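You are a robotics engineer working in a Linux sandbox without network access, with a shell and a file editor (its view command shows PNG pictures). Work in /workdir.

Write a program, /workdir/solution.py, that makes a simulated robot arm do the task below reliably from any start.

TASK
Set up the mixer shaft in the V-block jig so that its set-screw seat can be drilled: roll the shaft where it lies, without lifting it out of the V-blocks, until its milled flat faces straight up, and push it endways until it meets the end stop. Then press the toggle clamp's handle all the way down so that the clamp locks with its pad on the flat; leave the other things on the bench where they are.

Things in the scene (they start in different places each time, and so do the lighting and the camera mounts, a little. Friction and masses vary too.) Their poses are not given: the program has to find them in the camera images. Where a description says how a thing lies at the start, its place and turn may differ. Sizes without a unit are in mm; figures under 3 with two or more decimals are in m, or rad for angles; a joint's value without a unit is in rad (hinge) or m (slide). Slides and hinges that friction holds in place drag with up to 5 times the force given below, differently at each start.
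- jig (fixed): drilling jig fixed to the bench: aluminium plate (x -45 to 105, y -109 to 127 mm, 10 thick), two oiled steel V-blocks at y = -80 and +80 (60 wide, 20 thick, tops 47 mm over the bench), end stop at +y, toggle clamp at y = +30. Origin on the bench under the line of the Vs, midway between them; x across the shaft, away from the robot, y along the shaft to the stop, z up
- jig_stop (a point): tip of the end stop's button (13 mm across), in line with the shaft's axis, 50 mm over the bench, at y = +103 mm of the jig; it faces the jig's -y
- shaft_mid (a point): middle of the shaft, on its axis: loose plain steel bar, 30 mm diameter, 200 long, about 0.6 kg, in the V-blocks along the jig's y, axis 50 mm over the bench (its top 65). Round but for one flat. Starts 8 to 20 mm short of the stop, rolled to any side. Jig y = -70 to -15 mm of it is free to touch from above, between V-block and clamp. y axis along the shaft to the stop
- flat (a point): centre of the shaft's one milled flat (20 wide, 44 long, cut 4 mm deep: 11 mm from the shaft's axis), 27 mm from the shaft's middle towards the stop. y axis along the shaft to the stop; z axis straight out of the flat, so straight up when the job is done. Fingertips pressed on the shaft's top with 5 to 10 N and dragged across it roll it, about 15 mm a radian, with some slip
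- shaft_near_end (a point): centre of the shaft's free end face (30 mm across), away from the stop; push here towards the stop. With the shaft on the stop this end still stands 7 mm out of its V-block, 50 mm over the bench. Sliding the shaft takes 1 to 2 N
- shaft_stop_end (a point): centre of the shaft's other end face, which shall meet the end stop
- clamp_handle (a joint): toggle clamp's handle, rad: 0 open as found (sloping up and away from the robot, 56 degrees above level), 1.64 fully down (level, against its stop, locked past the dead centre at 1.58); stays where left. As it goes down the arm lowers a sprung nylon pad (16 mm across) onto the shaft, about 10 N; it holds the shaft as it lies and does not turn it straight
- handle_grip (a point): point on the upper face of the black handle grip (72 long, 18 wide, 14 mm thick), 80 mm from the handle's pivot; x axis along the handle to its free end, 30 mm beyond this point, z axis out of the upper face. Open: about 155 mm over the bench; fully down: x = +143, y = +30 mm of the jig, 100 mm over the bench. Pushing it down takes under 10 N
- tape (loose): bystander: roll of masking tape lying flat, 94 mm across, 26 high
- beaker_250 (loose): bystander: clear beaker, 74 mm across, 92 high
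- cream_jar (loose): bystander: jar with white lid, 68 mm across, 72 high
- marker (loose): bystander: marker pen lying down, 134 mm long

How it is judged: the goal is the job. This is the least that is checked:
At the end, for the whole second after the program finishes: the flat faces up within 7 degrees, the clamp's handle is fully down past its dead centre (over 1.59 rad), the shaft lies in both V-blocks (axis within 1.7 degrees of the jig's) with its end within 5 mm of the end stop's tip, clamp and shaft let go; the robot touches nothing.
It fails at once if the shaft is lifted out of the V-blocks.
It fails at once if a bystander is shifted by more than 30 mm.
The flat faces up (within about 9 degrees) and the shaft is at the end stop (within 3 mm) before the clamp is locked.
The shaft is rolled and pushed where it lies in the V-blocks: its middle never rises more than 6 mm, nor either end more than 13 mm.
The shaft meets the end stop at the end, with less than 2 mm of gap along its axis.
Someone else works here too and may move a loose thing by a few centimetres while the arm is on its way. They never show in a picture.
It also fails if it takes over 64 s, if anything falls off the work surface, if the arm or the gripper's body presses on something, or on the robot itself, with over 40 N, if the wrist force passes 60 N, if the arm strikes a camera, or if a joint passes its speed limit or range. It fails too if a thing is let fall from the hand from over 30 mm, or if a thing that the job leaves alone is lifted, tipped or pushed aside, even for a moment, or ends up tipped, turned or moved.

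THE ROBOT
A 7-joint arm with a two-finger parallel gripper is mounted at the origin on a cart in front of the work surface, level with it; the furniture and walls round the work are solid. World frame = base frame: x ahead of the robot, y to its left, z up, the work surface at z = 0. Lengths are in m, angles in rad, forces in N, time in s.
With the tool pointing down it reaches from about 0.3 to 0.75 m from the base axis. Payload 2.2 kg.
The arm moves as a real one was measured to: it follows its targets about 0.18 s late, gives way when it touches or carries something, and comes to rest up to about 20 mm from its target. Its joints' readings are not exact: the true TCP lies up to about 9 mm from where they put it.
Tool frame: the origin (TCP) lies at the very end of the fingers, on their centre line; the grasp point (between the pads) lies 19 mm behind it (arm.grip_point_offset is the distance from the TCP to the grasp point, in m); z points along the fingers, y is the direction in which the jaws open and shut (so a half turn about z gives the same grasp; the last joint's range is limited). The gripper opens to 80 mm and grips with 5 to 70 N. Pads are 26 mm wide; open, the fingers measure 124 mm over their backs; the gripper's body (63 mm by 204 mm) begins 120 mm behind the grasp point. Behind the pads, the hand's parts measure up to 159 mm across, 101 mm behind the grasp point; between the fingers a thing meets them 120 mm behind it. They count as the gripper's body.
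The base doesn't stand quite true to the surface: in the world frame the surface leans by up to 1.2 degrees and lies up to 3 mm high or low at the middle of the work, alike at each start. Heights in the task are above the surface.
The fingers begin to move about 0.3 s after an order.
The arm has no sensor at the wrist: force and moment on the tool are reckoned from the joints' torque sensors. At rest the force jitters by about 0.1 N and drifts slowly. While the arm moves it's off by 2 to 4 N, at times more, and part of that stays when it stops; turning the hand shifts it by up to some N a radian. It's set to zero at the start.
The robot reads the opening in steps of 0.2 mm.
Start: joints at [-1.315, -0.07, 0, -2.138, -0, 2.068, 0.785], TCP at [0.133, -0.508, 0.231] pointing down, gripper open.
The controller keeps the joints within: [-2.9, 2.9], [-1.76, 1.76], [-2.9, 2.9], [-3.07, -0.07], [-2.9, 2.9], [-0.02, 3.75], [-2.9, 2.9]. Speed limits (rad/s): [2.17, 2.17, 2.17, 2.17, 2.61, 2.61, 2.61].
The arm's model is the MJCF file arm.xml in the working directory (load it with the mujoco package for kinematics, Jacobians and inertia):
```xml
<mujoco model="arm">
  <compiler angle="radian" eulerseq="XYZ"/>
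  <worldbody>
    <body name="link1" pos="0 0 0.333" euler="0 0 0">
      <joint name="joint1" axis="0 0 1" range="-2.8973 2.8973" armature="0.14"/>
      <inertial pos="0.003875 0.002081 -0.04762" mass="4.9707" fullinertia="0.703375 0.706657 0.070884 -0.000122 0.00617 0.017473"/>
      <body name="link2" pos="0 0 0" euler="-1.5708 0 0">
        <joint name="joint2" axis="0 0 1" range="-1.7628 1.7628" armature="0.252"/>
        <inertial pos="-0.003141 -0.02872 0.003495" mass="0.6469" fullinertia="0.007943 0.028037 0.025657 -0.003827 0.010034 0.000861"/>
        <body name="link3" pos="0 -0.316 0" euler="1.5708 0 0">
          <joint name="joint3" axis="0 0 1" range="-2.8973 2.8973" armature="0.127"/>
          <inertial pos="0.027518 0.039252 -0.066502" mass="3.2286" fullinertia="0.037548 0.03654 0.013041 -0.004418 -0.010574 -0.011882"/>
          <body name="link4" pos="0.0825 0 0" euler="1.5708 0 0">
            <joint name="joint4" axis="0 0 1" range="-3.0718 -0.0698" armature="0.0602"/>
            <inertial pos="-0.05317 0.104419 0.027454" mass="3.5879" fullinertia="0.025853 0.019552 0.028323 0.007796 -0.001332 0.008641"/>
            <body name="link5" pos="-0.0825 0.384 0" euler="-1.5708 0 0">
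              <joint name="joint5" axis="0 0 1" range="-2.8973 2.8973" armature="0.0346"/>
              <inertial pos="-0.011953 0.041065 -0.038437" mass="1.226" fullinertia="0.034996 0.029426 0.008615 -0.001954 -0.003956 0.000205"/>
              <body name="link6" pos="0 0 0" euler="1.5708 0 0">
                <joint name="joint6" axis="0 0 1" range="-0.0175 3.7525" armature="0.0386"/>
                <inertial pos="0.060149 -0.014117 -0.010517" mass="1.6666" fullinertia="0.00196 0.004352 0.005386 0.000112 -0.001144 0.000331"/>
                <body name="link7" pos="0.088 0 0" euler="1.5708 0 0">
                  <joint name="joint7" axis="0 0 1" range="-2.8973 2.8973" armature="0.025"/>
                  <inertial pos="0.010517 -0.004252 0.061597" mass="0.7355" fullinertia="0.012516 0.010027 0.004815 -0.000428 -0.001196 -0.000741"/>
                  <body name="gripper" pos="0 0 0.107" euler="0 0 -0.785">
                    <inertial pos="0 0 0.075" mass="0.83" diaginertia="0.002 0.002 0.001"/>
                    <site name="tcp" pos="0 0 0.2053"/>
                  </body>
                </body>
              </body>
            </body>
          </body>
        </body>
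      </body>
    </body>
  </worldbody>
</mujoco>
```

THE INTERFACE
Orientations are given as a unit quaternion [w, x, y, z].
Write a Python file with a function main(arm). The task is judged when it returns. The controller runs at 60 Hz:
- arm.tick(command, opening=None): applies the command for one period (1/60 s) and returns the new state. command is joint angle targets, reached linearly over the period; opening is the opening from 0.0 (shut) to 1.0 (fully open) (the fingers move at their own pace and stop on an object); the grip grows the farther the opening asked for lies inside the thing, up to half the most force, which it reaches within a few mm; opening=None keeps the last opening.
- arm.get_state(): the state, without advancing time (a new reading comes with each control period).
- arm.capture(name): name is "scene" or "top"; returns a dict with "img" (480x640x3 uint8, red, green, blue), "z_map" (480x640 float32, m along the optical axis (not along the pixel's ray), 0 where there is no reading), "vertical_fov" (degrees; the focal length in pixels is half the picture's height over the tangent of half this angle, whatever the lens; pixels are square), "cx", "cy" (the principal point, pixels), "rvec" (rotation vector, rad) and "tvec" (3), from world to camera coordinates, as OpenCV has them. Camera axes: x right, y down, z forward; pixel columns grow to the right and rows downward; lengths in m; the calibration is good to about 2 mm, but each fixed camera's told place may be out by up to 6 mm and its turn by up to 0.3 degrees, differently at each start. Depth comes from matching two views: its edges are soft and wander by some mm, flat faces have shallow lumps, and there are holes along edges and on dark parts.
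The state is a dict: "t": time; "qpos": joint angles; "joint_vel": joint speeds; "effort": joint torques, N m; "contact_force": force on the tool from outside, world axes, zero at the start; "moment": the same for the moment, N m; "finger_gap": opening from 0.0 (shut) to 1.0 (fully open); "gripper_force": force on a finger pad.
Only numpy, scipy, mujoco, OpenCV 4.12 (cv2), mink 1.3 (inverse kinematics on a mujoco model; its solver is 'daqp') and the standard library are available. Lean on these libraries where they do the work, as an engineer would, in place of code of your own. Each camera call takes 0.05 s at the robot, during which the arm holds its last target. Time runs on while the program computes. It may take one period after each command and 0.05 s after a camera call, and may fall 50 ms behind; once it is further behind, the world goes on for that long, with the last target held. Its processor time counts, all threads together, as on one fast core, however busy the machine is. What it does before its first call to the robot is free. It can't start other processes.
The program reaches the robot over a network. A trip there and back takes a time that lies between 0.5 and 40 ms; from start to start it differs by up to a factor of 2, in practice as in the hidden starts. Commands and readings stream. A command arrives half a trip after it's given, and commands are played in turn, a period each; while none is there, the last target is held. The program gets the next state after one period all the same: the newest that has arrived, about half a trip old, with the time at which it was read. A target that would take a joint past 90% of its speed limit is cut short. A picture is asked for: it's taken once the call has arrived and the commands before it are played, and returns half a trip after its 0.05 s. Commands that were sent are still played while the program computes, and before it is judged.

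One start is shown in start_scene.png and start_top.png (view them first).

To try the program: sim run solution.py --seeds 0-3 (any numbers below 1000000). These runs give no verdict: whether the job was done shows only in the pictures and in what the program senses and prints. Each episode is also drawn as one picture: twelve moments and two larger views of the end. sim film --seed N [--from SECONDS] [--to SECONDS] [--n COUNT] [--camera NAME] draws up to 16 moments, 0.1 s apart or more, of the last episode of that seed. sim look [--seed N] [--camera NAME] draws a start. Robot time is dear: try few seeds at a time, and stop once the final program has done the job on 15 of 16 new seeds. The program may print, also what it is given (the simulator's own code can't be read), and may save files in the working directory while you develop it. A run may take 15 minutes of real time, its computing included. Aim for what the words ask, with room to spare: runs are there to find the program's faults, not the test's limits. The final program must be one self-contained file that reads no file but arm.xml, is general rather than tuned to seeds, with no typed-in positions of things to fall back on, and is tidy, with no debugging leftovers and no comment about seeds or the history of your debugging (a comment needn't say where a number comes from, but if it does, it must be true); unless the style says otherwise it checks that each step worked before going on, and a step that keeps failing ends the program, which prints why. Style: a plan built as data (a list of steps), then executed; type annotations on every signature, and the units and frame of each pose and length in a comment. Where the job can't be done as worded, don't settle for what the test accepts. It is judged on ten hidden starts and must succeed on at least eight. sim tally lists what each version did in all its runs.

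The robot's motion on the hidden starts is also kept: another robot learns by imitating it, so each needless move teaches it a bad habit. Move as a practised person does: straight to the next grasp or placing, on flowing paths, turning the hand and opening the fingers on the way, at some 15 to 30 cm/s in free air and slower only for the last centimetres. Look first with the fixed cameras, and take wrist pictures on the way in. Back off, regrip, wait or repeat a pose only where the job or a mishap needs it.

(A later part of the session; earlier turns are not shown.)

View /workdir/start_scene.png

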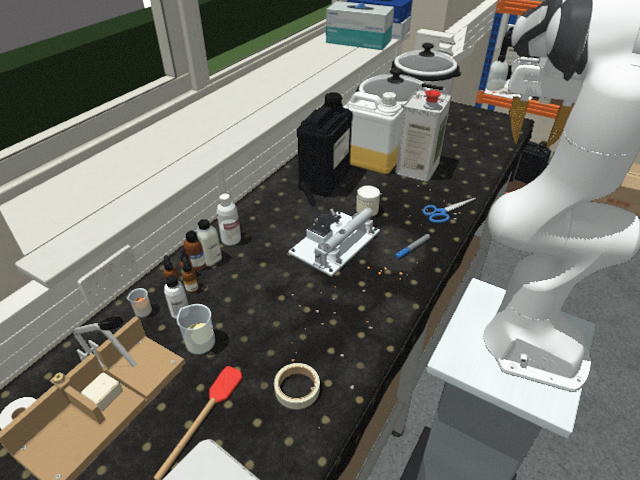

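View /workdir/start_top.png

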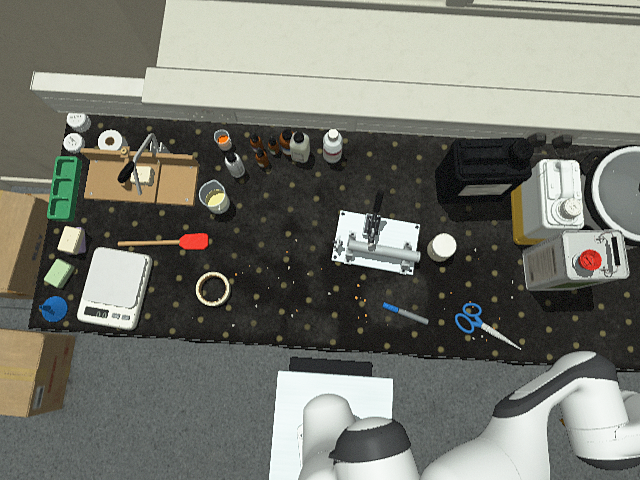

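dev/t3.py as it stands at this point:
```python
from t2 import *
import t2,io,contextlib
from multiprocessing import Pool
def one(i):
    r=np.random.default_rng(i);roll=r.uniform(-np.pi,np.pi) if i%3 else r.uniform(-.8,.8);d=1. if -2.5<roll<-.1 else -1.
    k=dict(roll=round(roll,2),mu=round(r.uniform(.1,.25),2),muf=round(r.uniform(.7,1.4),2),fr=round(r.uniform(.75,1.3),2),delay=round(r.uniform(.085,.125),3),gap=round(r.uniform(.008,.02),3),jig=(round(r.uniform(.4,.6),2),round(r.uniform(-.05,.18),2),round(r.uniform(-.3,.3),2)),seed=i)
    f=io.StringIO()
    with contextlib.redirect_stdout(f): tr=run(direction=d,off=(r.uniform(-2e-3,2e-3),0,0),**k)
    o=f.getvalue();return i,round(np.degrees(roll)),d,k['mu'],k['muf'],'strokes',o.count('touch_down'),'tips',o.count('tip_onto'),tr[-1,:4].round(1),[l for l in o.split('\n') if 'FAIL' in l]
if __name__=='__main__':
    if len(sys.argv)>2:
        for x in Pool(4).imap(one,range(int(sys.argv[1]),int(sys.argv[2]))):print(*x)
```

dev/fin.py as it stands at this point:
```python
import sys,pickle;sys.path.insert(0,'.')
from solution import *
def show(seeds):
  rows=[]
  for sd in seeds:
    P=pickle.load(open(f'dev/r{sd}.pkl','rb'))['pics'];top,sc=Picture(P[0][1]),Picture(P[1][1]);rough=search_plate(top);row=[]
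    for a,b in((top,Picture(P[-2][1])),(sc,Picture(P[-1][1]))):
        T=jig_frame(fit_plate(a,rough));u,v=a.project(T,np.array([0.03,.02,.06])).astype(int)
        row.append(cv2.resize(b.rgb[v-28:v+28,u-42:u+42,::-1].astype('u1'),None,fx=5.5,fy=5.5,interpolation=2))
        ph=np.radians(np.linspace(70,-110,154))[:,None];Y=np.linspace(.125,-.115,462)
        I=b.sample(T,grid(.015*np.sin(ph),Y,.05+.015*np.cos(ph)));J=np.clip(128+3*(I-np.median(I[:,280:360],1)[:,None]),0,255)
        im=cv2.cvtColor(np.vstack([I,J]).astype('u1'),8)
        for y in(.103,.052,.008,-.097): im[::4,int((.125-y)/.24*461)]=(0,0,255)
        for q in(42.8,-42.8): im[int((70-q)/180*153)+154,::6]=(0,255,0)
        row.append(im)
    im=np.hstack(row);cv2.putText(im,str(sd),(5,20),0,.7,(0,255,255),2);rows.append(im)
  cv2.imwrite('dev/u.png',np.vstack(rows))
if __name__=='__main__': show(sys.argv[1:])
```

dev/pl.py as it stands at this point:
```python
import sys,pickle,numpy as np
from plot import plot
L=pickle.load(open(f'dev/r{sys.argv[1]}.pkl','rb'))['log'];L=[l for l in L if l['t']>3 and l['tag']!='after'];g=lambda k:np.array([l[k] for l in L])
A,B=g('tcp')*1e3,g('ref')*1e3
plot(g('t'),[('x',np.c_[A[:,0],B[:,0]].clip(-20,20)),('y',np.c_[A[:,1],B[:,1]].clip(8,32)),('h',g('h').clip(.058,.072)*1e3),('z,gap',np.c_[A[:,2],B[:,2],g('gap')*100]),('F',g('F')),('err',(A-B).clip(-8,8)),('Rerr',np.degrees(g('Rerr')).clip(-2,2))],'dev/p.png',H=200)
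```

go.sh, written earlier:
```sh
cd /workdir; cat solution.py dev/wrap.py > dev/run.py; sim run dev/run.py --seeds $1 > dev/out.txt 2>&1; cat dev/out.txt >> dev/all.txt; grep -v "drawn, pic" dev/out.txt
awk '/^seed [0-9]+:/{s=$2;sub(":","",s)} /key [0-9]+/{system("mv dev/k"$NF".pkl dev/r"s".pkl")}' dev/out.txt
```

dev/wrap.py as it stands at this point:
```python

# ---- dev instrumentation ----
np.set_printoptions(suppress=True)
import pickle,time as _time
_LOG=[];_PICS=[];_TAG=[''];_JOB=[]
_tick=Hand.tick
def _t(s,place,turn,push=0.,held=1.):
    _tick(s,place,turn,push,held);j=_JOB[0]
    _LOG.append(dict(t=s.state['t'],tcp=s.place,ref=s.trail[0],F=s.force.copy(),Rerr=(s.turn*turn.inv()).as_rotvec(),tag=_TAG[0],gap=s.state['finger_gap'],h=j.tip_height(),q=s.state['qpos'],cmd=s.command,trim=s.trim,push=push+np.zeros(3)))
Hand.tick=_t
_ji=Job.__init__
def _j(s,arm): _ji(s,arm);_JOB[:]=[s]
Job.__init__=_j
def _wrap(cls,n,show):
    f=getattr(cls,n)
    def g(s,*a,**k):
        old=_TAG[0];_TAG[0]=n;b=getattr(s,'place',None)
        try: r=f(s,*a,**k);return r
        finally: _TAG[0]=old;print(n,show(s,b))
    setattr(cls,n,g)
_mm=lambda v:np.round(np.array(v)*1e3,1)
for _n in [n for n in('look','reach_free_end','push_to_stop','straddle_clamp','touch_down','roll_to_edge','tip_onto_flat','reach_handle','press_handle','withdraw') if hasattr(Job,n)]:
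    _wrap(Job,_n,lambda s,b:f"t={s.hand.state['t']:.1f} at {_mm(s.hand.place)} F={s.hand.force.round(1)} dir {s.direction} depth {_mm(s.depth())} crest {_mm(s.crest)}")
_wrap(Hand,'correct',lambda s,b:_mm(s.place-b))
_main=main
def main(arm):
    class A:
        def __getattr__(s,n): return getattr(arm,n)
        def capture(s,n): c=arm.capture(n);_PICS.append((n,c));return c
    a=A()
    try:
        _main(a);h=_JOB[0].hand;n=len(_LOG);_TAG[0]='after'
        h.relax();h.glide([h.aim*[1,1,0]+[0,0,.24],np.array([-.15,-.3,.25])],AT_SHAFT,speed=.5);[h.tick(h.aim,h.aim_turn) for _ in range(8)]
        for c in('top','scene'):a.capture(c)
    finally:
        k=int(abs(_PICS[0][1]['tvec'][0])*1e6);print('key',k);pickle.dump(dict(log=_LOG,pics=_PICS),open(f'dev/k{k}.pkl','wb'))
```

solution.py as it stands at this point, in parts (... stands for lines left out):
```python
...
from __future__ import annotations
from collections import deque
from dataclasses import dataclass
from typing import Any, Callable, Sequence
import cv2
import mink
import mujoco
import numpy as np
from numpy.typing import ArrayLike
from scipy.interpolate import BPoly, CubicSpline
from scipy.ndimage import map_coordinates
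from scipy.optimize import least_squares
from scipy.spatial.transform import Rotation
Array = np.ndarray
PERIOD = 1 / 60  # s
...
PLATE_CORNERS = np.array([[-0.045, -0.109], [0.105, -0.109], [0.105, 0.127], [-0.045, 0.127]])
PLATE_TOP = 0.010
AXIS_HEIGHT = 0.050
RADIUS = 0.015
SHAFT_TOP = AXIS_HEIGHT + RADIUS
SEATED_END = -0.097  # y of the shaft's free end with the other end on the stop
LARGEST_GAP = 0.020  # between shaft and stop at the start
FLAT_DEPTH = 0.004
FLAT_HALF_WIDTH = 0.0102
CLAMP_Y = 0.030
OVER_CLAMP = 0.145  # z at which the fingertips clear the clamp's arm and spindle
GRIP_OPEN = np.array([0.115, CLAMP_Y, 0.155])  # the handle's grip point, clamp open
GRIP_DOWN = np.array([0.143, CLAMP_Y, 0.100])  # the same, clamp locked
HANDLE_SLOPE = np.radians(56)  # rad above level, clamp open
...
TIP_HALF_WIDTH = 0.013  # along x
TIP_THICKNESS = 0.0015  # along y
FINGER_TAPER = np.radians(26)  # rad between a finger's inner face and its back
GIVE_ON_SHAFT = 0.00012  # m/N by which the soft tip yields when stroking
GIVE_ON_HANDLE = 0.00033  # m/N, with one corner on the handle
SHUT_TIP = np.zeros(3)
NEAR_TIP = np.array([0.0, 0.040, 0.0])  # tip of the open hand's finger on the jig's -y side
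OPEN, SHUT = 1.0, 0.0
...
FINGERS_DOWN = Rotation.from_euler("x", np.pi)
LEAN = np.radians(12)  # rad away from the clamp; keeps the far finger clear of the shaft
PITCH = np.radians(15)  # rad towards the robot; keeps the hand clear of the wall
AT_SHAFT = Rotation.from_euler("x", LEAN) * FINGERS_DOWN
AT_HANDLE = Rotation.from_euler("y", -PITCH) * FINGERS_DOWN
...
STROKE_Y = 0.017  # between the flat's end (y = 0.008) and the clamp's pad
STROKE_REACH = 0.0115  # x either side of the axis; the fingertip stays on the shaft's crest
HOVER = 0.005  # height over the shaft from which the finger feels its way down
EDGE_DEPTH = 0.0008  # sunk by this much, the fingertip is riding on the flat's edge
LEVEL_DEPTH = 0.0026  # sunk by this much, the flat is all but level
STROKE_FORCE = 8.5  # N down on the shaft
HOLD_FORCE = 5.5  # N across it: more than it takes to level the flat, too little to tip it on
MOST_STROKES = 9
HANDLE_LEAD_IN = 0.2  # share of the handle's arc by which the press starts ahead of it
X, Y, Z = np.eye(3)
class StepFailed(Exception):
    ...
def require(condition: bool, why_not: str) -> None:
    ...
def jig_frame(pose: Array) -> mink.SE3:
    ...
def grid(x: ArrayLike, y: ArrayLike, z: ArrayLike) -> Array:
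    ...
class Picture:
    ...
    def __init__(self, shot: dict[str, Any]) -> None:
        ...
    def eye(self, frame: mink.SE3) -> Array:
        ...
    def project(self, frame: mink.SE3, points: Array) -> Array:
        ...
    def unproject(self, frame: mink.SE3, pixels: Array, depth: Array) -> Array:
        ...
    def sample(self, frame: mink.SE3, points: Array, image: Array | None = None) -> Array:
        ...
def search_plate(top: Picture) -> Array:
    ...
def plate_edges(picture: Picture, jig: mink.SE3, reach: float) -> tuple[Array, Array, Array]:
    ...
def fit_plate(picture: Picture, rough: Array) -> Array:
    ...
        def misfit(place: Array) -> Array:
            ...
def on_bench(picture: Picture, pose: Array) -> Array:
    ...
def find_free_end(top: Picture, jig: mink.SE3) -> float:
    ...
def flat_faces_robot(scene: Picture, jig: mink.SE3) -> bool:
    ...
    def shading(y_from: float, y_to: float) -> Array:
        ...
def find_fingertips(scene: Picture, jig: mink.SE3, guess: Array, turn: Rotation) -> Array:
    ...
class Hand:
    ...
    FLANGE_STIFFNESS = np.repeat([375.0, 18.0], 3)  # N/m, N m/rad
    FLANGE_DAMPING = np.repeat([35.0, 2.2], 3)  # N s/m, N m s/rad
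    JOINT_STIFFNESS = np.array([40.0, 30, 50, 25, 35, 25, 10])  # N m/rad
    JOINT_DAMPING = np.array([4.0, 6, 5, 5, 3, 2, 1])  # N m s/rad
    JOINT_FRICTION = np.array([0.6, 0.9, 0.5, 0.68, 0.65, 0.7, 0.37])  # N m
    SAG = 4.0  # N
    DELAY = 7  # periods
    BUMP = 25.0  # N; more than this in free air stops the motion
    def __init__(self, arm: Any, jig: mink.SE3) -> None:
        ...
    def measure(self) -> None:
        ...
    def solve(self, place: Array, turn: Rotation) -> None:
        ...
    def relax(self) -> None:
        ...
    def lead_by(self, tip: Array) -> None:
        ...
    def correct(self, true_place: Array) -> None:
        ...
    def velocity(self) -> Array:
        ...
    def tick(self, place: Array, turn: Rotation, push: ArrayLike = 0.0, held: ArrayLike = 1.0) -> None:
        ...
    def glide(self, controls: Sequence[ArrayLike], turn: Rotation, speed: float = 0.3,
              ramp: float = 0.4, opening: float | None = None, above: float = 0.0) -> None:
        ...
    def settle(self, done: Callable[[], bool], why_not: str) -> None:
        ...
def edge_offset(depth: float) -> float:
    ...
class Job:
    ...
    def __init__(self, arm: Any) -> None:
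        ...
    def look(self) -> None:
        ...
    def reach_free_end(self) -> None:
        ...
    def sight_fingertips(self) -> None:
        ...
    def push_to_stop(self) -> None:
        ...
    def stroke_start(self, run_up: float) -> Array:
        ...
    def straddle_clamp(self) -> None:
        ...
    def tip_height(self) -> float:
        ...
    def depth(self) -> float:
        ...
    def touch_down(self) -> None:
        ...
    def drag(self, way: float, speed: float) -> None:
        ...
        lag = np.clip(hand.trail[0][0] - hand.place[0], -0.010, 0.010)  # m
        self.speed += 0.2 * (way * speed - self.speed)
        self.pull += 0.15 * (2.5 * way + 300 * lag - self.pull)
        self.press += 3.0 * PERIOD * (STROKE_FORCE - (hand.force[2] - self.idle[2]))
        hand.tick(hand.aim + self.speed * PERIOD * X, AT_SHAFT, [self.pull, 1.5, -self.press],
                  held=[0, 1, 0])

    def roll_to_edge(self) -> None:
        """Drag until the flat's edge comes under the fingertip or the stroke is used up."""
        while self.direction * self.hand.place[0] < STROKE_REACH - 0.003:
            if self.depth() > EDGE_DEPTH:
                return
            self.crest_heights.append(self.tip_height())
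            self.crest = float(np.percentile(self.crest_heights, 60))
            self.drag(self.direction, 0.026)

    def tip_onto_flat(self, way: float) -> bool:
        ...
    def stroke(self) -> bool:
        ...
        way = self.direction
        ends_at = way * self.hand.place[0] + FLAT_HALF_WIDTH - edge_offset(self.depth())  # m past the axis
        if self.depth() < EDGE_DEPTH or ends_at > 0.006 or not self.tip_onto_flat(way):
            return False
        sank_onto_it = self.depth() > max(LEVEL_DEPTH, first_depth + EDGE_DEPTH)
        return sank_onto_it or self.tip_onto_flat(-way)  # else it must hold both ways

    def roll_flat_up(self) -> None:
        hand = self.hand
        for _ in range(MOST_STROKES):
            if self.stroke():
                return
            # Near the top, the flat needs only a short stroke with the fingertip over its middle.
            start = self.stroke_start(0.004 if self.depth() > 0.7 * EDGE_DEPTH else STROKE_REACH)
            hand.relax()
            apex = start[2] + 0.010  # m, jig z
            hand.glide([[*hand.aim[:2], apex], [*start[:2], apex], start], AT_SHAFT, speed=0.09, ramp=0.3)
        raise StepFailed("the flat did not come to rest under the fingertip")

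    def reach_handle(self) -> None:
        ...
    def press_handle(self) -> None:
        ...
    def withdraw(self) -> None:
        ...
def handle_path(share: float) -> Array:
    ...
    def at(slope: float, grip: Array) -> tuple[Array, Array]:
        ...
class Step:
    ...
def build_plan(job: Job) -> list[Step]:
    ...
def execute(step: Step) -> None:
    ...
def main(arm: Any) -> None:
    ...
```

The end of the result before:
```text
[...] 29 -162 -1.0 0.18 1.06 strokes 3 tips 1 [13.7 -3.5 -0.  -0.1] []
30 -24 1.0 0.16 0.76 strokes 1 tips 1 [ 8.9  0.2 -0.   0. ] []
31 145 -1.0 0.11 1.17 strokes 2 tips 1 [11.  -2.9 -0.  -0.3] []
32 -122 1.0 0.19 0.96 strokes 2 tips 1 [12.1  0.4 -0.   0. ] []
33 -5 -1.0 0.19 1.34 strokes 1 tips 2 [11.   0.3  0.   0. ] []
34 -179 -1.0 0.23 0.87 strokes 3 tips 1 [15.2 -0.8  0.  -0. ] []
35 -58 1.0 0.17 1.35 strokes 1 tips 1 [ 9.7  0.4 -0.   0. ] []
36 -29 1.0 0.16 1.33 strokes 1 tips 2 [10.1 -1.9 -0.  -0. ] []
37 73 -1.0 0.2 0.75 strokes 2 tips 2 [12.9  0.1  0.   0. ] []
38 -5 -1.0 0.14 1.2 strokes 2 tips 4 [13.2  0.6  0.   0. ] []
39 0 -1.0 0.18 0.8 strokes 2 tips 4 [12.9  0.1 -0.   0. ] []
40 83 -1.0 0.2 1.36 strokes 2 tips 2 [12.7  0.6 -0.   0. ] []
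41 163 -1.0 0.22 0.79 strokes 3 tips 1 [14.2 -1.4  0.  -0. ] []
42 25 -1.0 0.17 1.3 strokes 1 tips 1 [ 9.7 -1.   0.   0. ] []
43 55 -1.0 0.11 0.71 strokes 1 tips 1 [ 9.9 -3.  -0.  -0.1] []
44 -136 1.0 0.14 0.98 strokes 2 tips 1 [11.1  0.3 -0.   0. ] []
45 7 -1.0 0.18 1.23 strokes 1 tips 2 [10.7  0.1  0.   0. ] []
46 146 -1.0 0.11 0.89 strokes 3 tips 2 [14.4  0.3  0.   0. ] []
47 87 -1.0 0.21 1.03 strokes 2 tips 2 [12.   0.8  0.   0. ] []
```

```bash
cd /workdir; python - <<'E'
s=open('solution.py').read()
a=s.index("    def roll_to_edge(self)");b=s.index("    def roll_flat_up(self)")
s=s[:a]+'''    def drag_to_flat(self, way: float) -> bool:
        """Drag the fingertip across the shaft (way is +1 or -1 along jig x), slowing as it sinks.
        True when the flat lies against it, so that the finger stalls or slides. False when the
        stroke is used up, or would be before the flat is level under the fingertip's middle."""
        hand = self.hand
        deepest, sinking_at = 0.0, way * hand.place[0]  # m
        while (along := way * hand.place[0]) < STROKE_REACH - 0.003:
            depth = self.depth()
            deepest = max(deepest, depth)
            if depth < EDGE_DEPTH:
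                self.crest_heights.append(self.tip_height())
                self.crest = float(np.percentile(self.crest_heights, 60))
            elif deepest < LEVEL_DEPTH and along + FLAT_HALF_WIDTH - edge_offset(deepest) > 0.006:
                break
            if deepest > 2 * EDGE_DEPTH and depth < deepest - 0.0012:  # the flat is turning away
                self.direction = -way
                break
            if depth < LEVEL_DEPTH:
                sinking_at = along
            resistance = way * (self.idle[0] - hand.force[0])  # N
            stalled = resistance > HOLD_FORCE and way * hand.velocity()[0] < 0.005
            if (stalled and depth > FLAT_DEPTH / 2) or along - sinking_at > 0.0045:
                return True
            self.drag(way, 0.026 if depth < EDGE_DEPTH else 0.014)
        return False

    def stroke(self) -> bool:
        """Press on the shaft and drag once. True if the fingertip ends lying on the level flat."""
        self.touch_down()
        if not self.crest_heights and self.depth() < 2 * EDGE_DEPTH:  # not begun on the flat
            self.crest = self.tip_height()
        first_depth = self.depth()
        if not self.drag_to_flat(self.direction):
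            return False
        sank_onto_it = self.depth() > max(LEVEL_DEPTH, first_depth + 0.0005)
        return sank_onto_it or self.drag_to_flat(-self.direction)  # else it must hold both ways

'''+s[b:]
open('solution.py','w').write(s)
E
sed -i "s/'roll_to_edge','tip_onto_flat'/'drag_to_flat'/" dev/wrap.py; sed -i "s/tip_onto/drag_to_flat/" dev/t3.py
export OMP_NUM_THREADS=1; python dev/t3.py 0 48; bash dev/go.sh 0-3
```

```text
0 13 -1.0 0.14 0.73 strokes 2 tips 4 [12.6  0.7  0.   0. ] []
1 4 -1.0 0.24 0.8 strokes 2 tips 4 [12.3 -0.2  0.   0. ] []
2 -86 1.0 0.14 1.27 strokes 2 tips 3 [11.3 -0.9  0.   0. ] []
3 -38 1.0 0.14 1.26 strokes 1 tips 1 [ 9.1  0.4 -0.   0. ] []
4 160 -1.0 0.18 1.38 strokes 3 tips 4 [14.8  0.5 -0.   0. ] []
5 110 -1.0 0.22 1.06 strokes 2 tips 2 [11.5 -0.8  0.  -0. ] []
6 3 -1.0 0.15 0.96 strokes 2 tips 4 [12.2  0.2 -0.   0. ] []
7 45 -1.0 0.23 1.24 strokes 2 tips 3 [12.6 -0.1 -0.   0. ] []
8 -62 1.0 0.25 0.92 strokes 2 tips 3 [11.8 -0.9  0.   0. ] []
9 34 -1.0 0.14 1.12 strokes 1 tips 1 [ 9.8 -0.9  0.   0. ] []
10 164 -1.0 0.13 1.28 strokes 3 tips 4 [14.5  0.4  0.  -0. ] []
11 -134 1.0 0.17 1.12 strokes 2 tips 2 [10.9  0.5 -0.  -0. ] []
12 -23 1.0 0.24 0.83 strokes 1 tips 1 [ 8.9 -0.  -0.   0. ] []
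13 131 -1.0 0.23 1.27 strokes 3 tips 4 [13.9  0.5 -0.   0. ] []
14 119 -1.0 0.15 1.19 strokes 2 tips 2 [11.8 -0.3 -0.   0. ] []
15 18 -1.0 0.22 0.94 strokes 1 tips 2 [ 9.8  1.  -0.   0. ] []
16 24 -1.0 0.16 0.77 strokes 1 tips 2 [9.7 0.4 0.  0. ] []
17 124 -1.0 0.12 1.09 strokes 2 tips 2 [11.5 -0.7 -0.  -0.1] []
18 -9 1.0 0.21 0.9 strokes 2 tips 4 [12.1 -1.4 -0.   0. ] []
19 -29 1.0 0.24 0.89 strokes 1 tips 1 [ 9.7  0.9  0.  -0. ] []
20 -79 1.0 0.17 0.79 strokes 2 tips 3 [12.3 -1.1 -0.   0. ] []
21 26 -1.0 0.19 1.2 strokes 1 tips 1 [ 8.9 -1.  -0.  -0. ] []
22 -48 1.0 0.13 0.76 strokes 1 tips 1 [9.6 0.5 0.  0. ] []
23 70 -1.0 0.2 0.79 strokes 2 tips 3 [11.8  0.2  0.  -0. ] []
24 -16 1.0 0.16 1.1 strokes 2 tips 4 [12.  -0.8 -0.   0. ] []
25 -122 1.0 0.1 0.85 strokes 2 tips 2 [11.9  0.6 -0.   0. ] []
26 -3 -1.0 0.14 0.75 strokes 2 tips 4 [12.4  0.   0.   0. ] []
27 18 -1.0 0.15 0.78 strokes 1 tips 1 [ 8.5 -0.5 -0.   0. ] []
28 127 -1.0 0.23 1.24 strokes 3 tips 4 [14.8  0.6  0.   0. ] []
29 -162 -1.0 0.18 1.06 strokes 4 tips 5 [15.8  0.4  0.   0. ] []
30 -24 1.0 0.16 0.76 strokes 1 tips 1 [ 8.9  0.2 -0.   0. ] []
31 145 -1.0 0.11 1.17 strokes 2 tips 2 [11.  -2.9 -0.  -0.3] []
32 -122 1.0 0.19 0.96 strokes 2 tips 2 [12.1  0.4 -0.   0. ] []
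33 -5 -1.0 0.19 1.34 strokes 2 tips 4 [13.   0.3  0.   0. ] []
34 -179 -1.0 0.23 0.87 strokes 4 tips 5 [17.4 -0.   0.   0. ] []
35 -58 1.0 0.17 1.35 strokes 1 tips 1 [ 9.7  0.4 -0.   0. ] []
36 -29 1.0 0.16 1.33 strokes 1 tips 2 [10.1 -1.9 -0.  -0. ] []
37 73 -1.0 0.2 0.75 strokes 2 tips 3 [12.9  0.1  0.   0. ] []
38 -5 -1.0 0.14 1.2 strokes 2 tips 4 [13.2  0.6  0.   0. ] []
39 0 -1.0 0.18 0.8 strokes 2 tips 4 [13.   0.1 -0.   0. ] []
40 83 -1.0 0.2 1.36 strokes 2 tips 3 [12.7  0.6 -0.   0. ] []
41 163 -1.0 0.22 0.79 strokes 4 tips 5 [16.9  0.1  0.   0. ] []
42 25 -1.0 0.17 1.3 strokes 1 tips 1 [ 9.7 -1.   0.   0. ] []
43 55 -1.0 0.11 0.71 strokes 2 tips 3 [11.9  0.2  0.   0. ] []
44 -136 1.0 0.14 0.98 strokes 2 tips 2 [11.1  0.3 -0.   0. ] []
45 7 -1.0 0.18 1.23 strokes 1 tips 1 [ 9.7 -0.8  0.   0. ] []
46 146 -1.0 0.11 0.89 strokes 3 tips 4 [14.4  0.3  0.   0. ] []
47 87 -1.0 0.21 1.03 strokes 3 tips 5 [13.8  0.7  0.   0. ] []
seed 0: ran (17.7 s, 0.28 s of it while the program computed)
  peaks (forces smoothed over 0.04 s; joint_speed as a share of its limit): {'wrist_N': 14.25, 'joint_speed': 0.64}
  printed:
    look t=0.4 at [-219.6 -669.1  231. ] F=[0. 0. 0.] dir 1.0 depth -162.9 crest 65.0
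    reach_free_end t=3.1 at [  -0.6 -129.    58.4] F=[-4.2 -1.4 -1.5] dir 1.0 depth 6.8 crest 65.0
    correct [-4.8  2.5 -2.1]
    correct [-1.8  1.7  2. ]
    push_to_stop t=4.2 at [  -3.  -101.8   51.9] F=[-6.1 -6.1  1.1] dir 1.0 depth 13.0 crest 65.0
    straddle_clamp t=6.3 at [-11.5  17.2  68. ] F=[-4.9 -1.9 -1.7] dir 1.0 depth -2.7 crest 65.0
    touch_down t=6.8 at [-11.   17.6  64.1] F=[-6.9 -2.3  4.9] dir 1.0 depth 0.2 crest 65.0
    drag_to_flat t=7.8 at [ 8.6 18.6 63.8] F=[-7.8 -2.   6.3] dir 1.0 depth 0.2 crest 64.9
    touch_down t=9.0 at [-11.2  16.1  62.4] F=[-6.1 -3.2  4.9] dir 1.0 depth 1.9 crest 64.9
    drag_to_flat t=10.3 at [-1.1 16.8 60.8] F=[-11.   -6.8   9.1] dir 1.0 depth 3.0 crest 64.9
    correct [ 0.  -0.   0.1]
    reach_handle t=11.9 at [ 97.6  30.  166.3] F=[-3.4 -2.3 -3.4] dir 1.0 depth -74.9 crest 64.9
    press_handle t=14.0 at [146.7  30.3  98.4] F=[-8.6 -3.6  9.2] dir 1.0 depth 5.9 crest 64.9
    withdraw t=14.8 at [127.3  31.3 160.1] F=[-5.  -2.4 -1.4] dir 1.0 depth -60.4 crest 64.9
    Done: shaft on the stop, flat up, clamp locked
    key 69827
seed 1: ran (16.35 s, 0.53 s of it while the program computed)
  peaks (forces smoothed over 0.04 s; joint_speed as a share of its limit): {'wrist_N': 12.85, 'joint_speed': 0.58}
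  printed:
    look t=0.7 at [-437.6 -579.6  231. ] F=[0. 0. 0.] dir -1.0 depth -310.7 crest 65.0
    reach_free_end t=3.5 at [  -0.5 -133.4   58.6] F=[2.1 5.5 0.1] dir -1.0 depth 6.4 crest 65.0
    correct [ 1.2  9.2 -3.2]
    correct [ 0.1 -0.4 -0.3]
    push_to_stop t=4.7 at [   1.4 -101.7   52.1] F=[ 0.6 -0.1  3.1] dir -1.0 depth 12.5 crest 65.0
    straddle_clamp t=6.9 at [11.6 17.2 67.9] F=[ 3.4  5.8 -1.2] dir -1.0 depth -2.8 crest 65.0
    touch_down t=7.5 at [11.9 17.5 58.9] F=[-0.5  3.9  7.2] dir -1.0 depth 5.1 crest 65.0
    drag_to_flat t=8.2 at [ 7.3 17.9 59.1] F=[7.4 4.2 6.7] dir -1.0 depth 5.0 crest 65.0
    drag_to_flat t=8.9 at [ 7.2 17.9 59. ] F=[-2.3  4.1  9.3] dir -1.0 depth 4.7 crest 65.0
    correct [0. 0. 0.]
    reach_handle t=10.4 at [ 97.7  30.4 165.4] F=[2.2 5.2 0.3] dir -1.0 depth -74.7 crest 65.0
    press_handle t=12.7 at [150.   30.5  92.6] F=[-0.2  6.3 12.5] dir -1.0 depth 13.1 crest 65.0
    withdraw t=13.4 at [130.6  29.2 155.1] F=[1.8 4.9 2.5] dir -1.0 depth -55.2 crest 65.0
    Done: shaft on the stop, flat up, clamp locked
    key 59649
seed 2: ran (16.07 s, 0.22 s of it while the program computed)
  peaks (forces smoothed over 0.04 s; joint_speed as a share of its limit): {'wrist_N': 13.11, 'joint_speed': 0.62}
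  printed:
    look t=0.4 at [-274.5 -663.5  234. ] F=[0. 0. 0.] dir -1.0 depth -165.4 crest 65.0
    reach_free_end t=3.0 at [  -0.4 -130.3   58.6] F=[ 0.1 -0.1 -1.5] dir -1.0 depth 6.5 crest 65.0
    correct [-3.6 10.4 -4. ]
    correct [-0.1  0.1  0.1]
    push_to_stop t=4.2 at [  -1.6 -101.4   53.5] F=[-1.1 -5.   4.6] dir -1.0 depth 10.9 crest 65.0
    straddle_clamp t=6.4 at [11.6 17.2 68.4] F=[ 1.1 -0.4 -1.7] dir -1.0 depth -3.2 crest 65.0
    touch_down t=7.0 at [12.1 17.2 60.1] F=[-1.   0.2  5.3] dir -1.0 depth 4.1 crest 65.0
    drag_to_flat t=7.7 at [ 7.5 17.8 60.2] F=[ 3.3 -1.1  5.5] dir -1.0 depth 4.0 crest 65.0
    drag_to_flat t=8.6 at [ 7.2 17.7 60.1] F=[-4.4 -1.4  6.9] dir -1.0 depth 3.9 crest 65.0
    correct [0. 0. 0.]
    reach_handle t=10.1 at [ 97.8  29.5 166.1] F=[ 0.3  0.7 -1.7] dir -1.0 depth -74.9 crest 65.0
    press_handle t=12.4 at [146.3  29.9  93.5] F=[-1.7 -1.2 10.4] dir -1.0 depth 10.1 crest 65.0
    withdraw t=13.2 at [126.8  31.4 155.1] F=[-0.9 -0.   1.3] dir -1.0 depth -56.1 crest 65.0
    Done: shaft on the stop, flat up, clamp locked
    key 68729
seed 3: ran (16.77 s, 0.53 s of it while the program computed)
  peaks (forces smoothed over 0.04 s; joint_speed as a share of its limit): {'wrist_N': 14.7, 'joint_speed': 0.48}
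  printed:
    look t=0.7 at [-407.1 -473.7  228.6] F=[0. 0. 0.] dir -1.0 depth -139.1 crest 65.0
    reach_free_end t=3.1 at [  -0.3 -134.1   58.8] F=[-0.9 -0.5 -2.6] dir -1.0 depth 6.6 crest 65.0
    correct [ 2.9  3.  -0.7]
    correct [ 0.8 -1.7 -1.4]
    push_to_stop t=4.5 at [   1.  -102.6   48.6] F=[-3.9 -5.2  0.9] dir -1.0 depth 16.3 crest 65.0
    straddle_clamp t=6.7 at [11.3 17.  68. ] F=[-1.6 -0.1 -1.4] dir -1.0 depth -2.9 crest 65.0
    touch_down t=7.2 at [12.1 17.  61.7] F=[-2.4 -1.6  4.1] dir -1.0 depth 2.6 crest 65.0
    drag_to_flat t=8.4 at [ 1.2 17.4 61.3] F=[ 3.4 -1.9  6.8] dir -1.0 depth 2.7 crest 65.0
    drag_to_flat t=9.2 at [ 1.5 17.6 61.3] F=[-7.2 -1.7  8.5] dir -1.0 depth 2.5 crest 65.0
    correct [0. 0. 0.]
    reach_handle t=10.8 at [ 97.8  30.1 165.7] F=[-0.7 -1.  -3.3] dir -1.0 depth -74.4 crest 65.0
    press_handle t=13.1 at [150.5  30.1  94.4] F=[-5.2  1.   9.5] dir -1.0 depth 12.3 crest 65.0
    withdraw t=13.8 at [131.5  29.8 156.1] F=[-2.  -0.7 -0.1] dir -1.0 depth -55.7 crest 65.0
    Done: shaft on the stop, flat up, clamp locked
    key 61966
4 run
```

```bash
cd /workdir; python dev/fin.py 0 1 2 3; python dev/pl.py 1
```

View /workdir/dev/u.png

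View /workdir/dev/p.png

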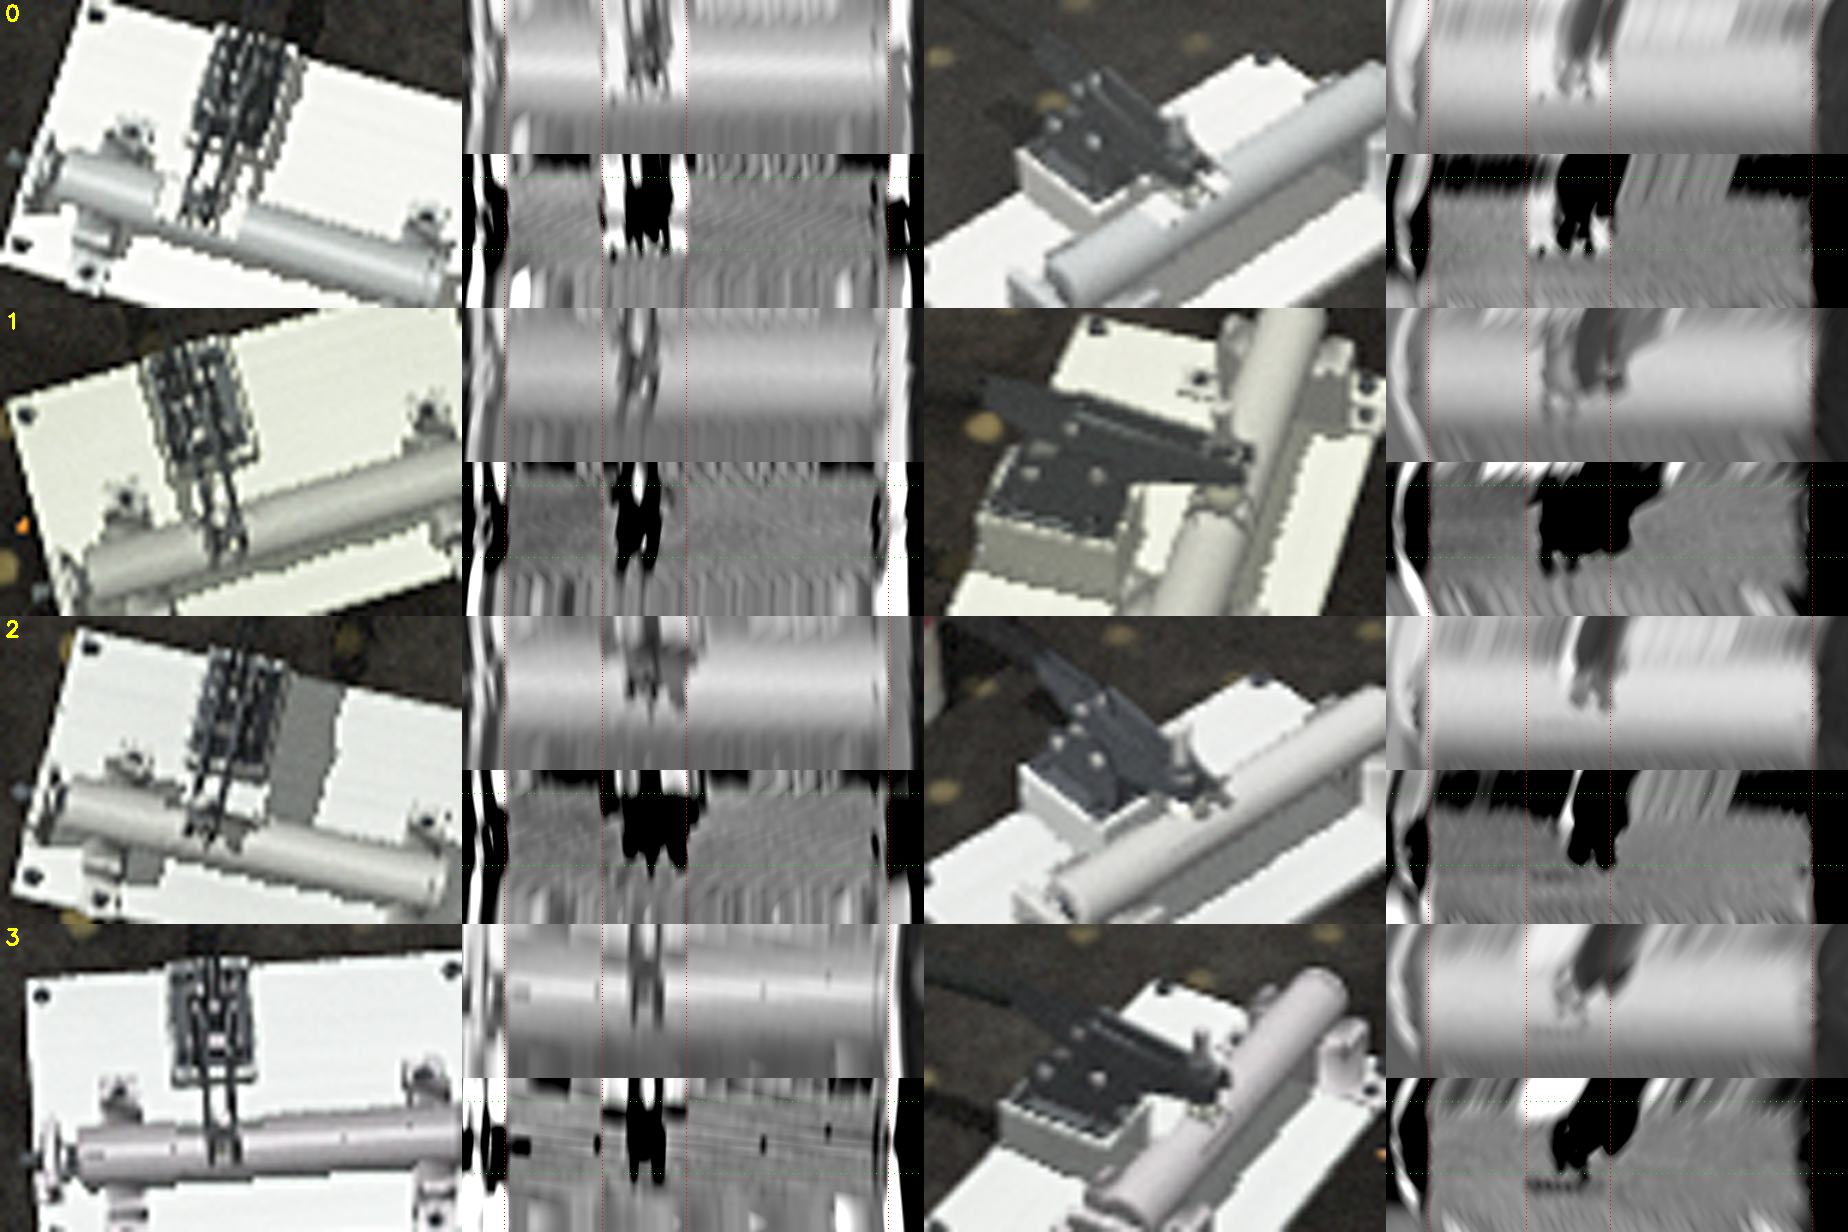

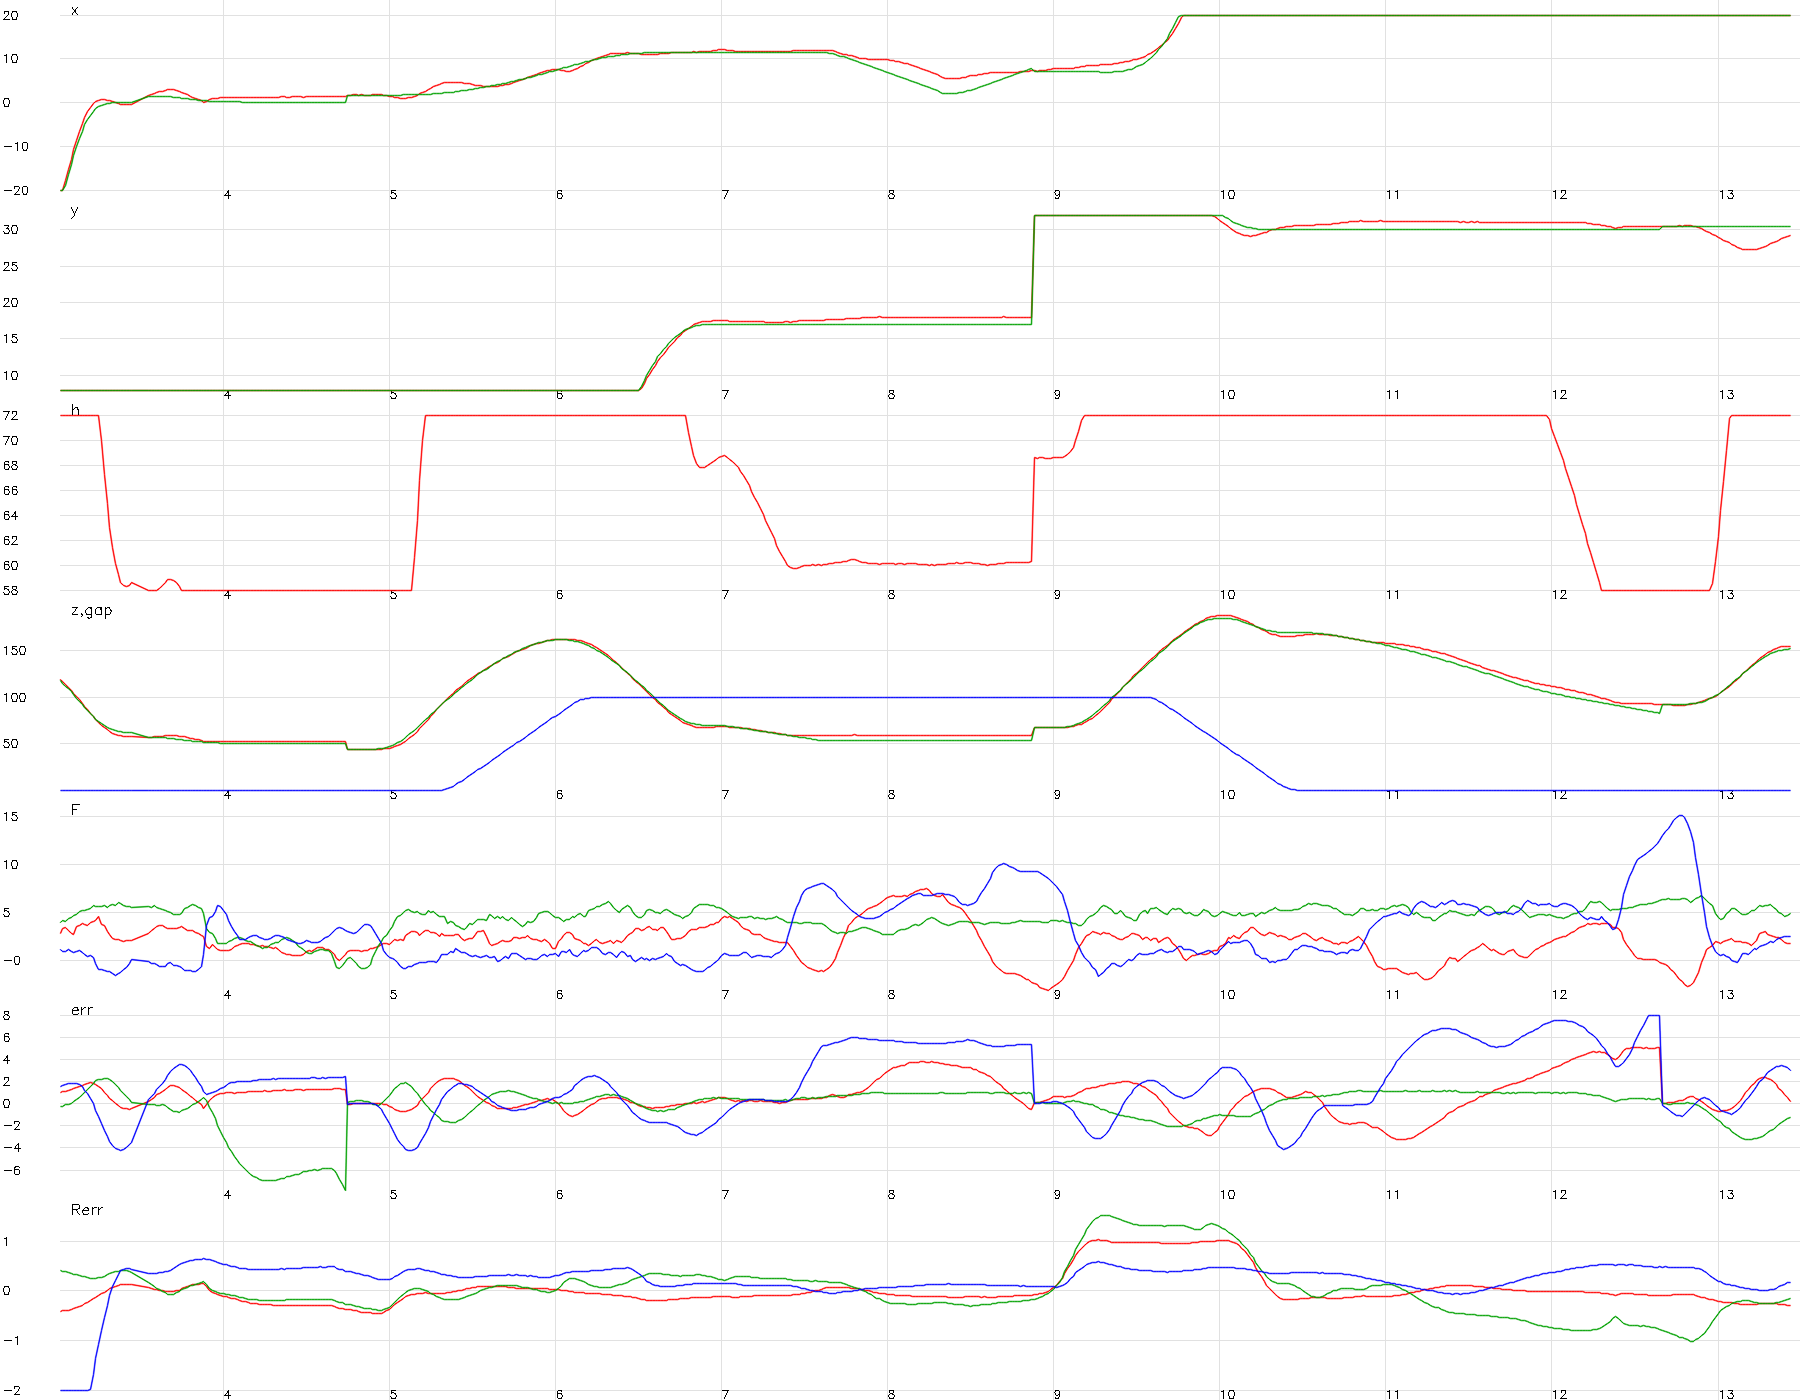

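```bash
cd /workdir; cat > dev/sg.py <<'E'
import sys,pickle;sys.path.insert(0,'.')
from solution import *
np.set_printoptions(precision=1,suppress=True,linewidth=150)
A=[]
for sd in sys.argv[1:]:
    d=pickle.load(open(f'dev/r{sd}.pkl','rb'));P=d['pics'];top,sc,s=[Picture(P[k][1]) for k in(0,1,2)];rough=search_plate(top);x=fit_plate(sc,rough);T=jig_frame(x)
    l=[l for l in d['log'] if l['tag']=='reach_free_end'][-1];p=find_fingertips(s,T,l['tcp'],AT_SHAFT);print(sd,(p-l['tcp'])*1e3,(x-fit_plate(top,rough))*1e3)
    u,v=s.project(T,np.array([0.01,-.02,.04])).astype(int);z=5;o=np.array([u-62,v-62])
    a=cv2.resize(s.rgb[v-62:v+58,u-62:u+62,::-1].astype('u1'),None,fx=z,fy=z,interpolation=0)
    def dr(P,c,cl=False): cv2.polylines(a,[((s.project(T,np.array(P))-o+.5)*z-.5).round().astype('i4')],cl,c,1,cv2.LINE_AA)
    dr(np.c_[PLATE_CORNERS,[.01]*4],(0,0,255),True);dr(np.c_[PLATE_CORNERS,[0]*4],(255,0,0),True)
    dr([p-X*.013,p+X*.013],(0,255,0));t=np.linspace(0,6.3,40)
    for y in(-.11,.09):dr(grid(.015*np.sin(t),y,.05+.015*np.cos(t)),(255,0,255))
    e=s.eye(T)-[0,0,.05];w=np.cross(Y,e);w*=.015/np.linalg.norm(w)
    for k in(1,-1):dr([k*w+[0,-.11,.05],k*w+[0,.09,.05]],(255,0,255))
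    A.append(a)
A+=[A[0]*0]*(-len(A)%3);cv2.imwrite('dev/u.png',np.vstack([np.hstack(A[i:i+3]) for i in range(0,len(A),3)]))
E
python dev/sg.py 0 1 2 3 5 7
```

View /workdir/dev/u.png

```text
0 [-1.6  0.8 -2.1] [-5.3 -7.3 -9.6 -0.6  0.   0. ]
1 [ 2.7  5.2 -5.1] [ 8.8 -8.4 -3.2 -0.3  0.   0. ]
2 [ 0.5  7.1 -5.5] [ -1.8   0.  -13.5   1.7   0.    0. ]
3 [3.7 1.7 0.4] [ 8.1 -3.3 -4.6 -2.8  0.   0. ]
5 [ 2.9  2.9 -0.4] [ 15.  -12.8  -1.9   3.6   0.    0. ]
7 [-1.7  1.1 -2.5] [  3.2 -12.1 -16.9  -2.6   0.    0. ]
```

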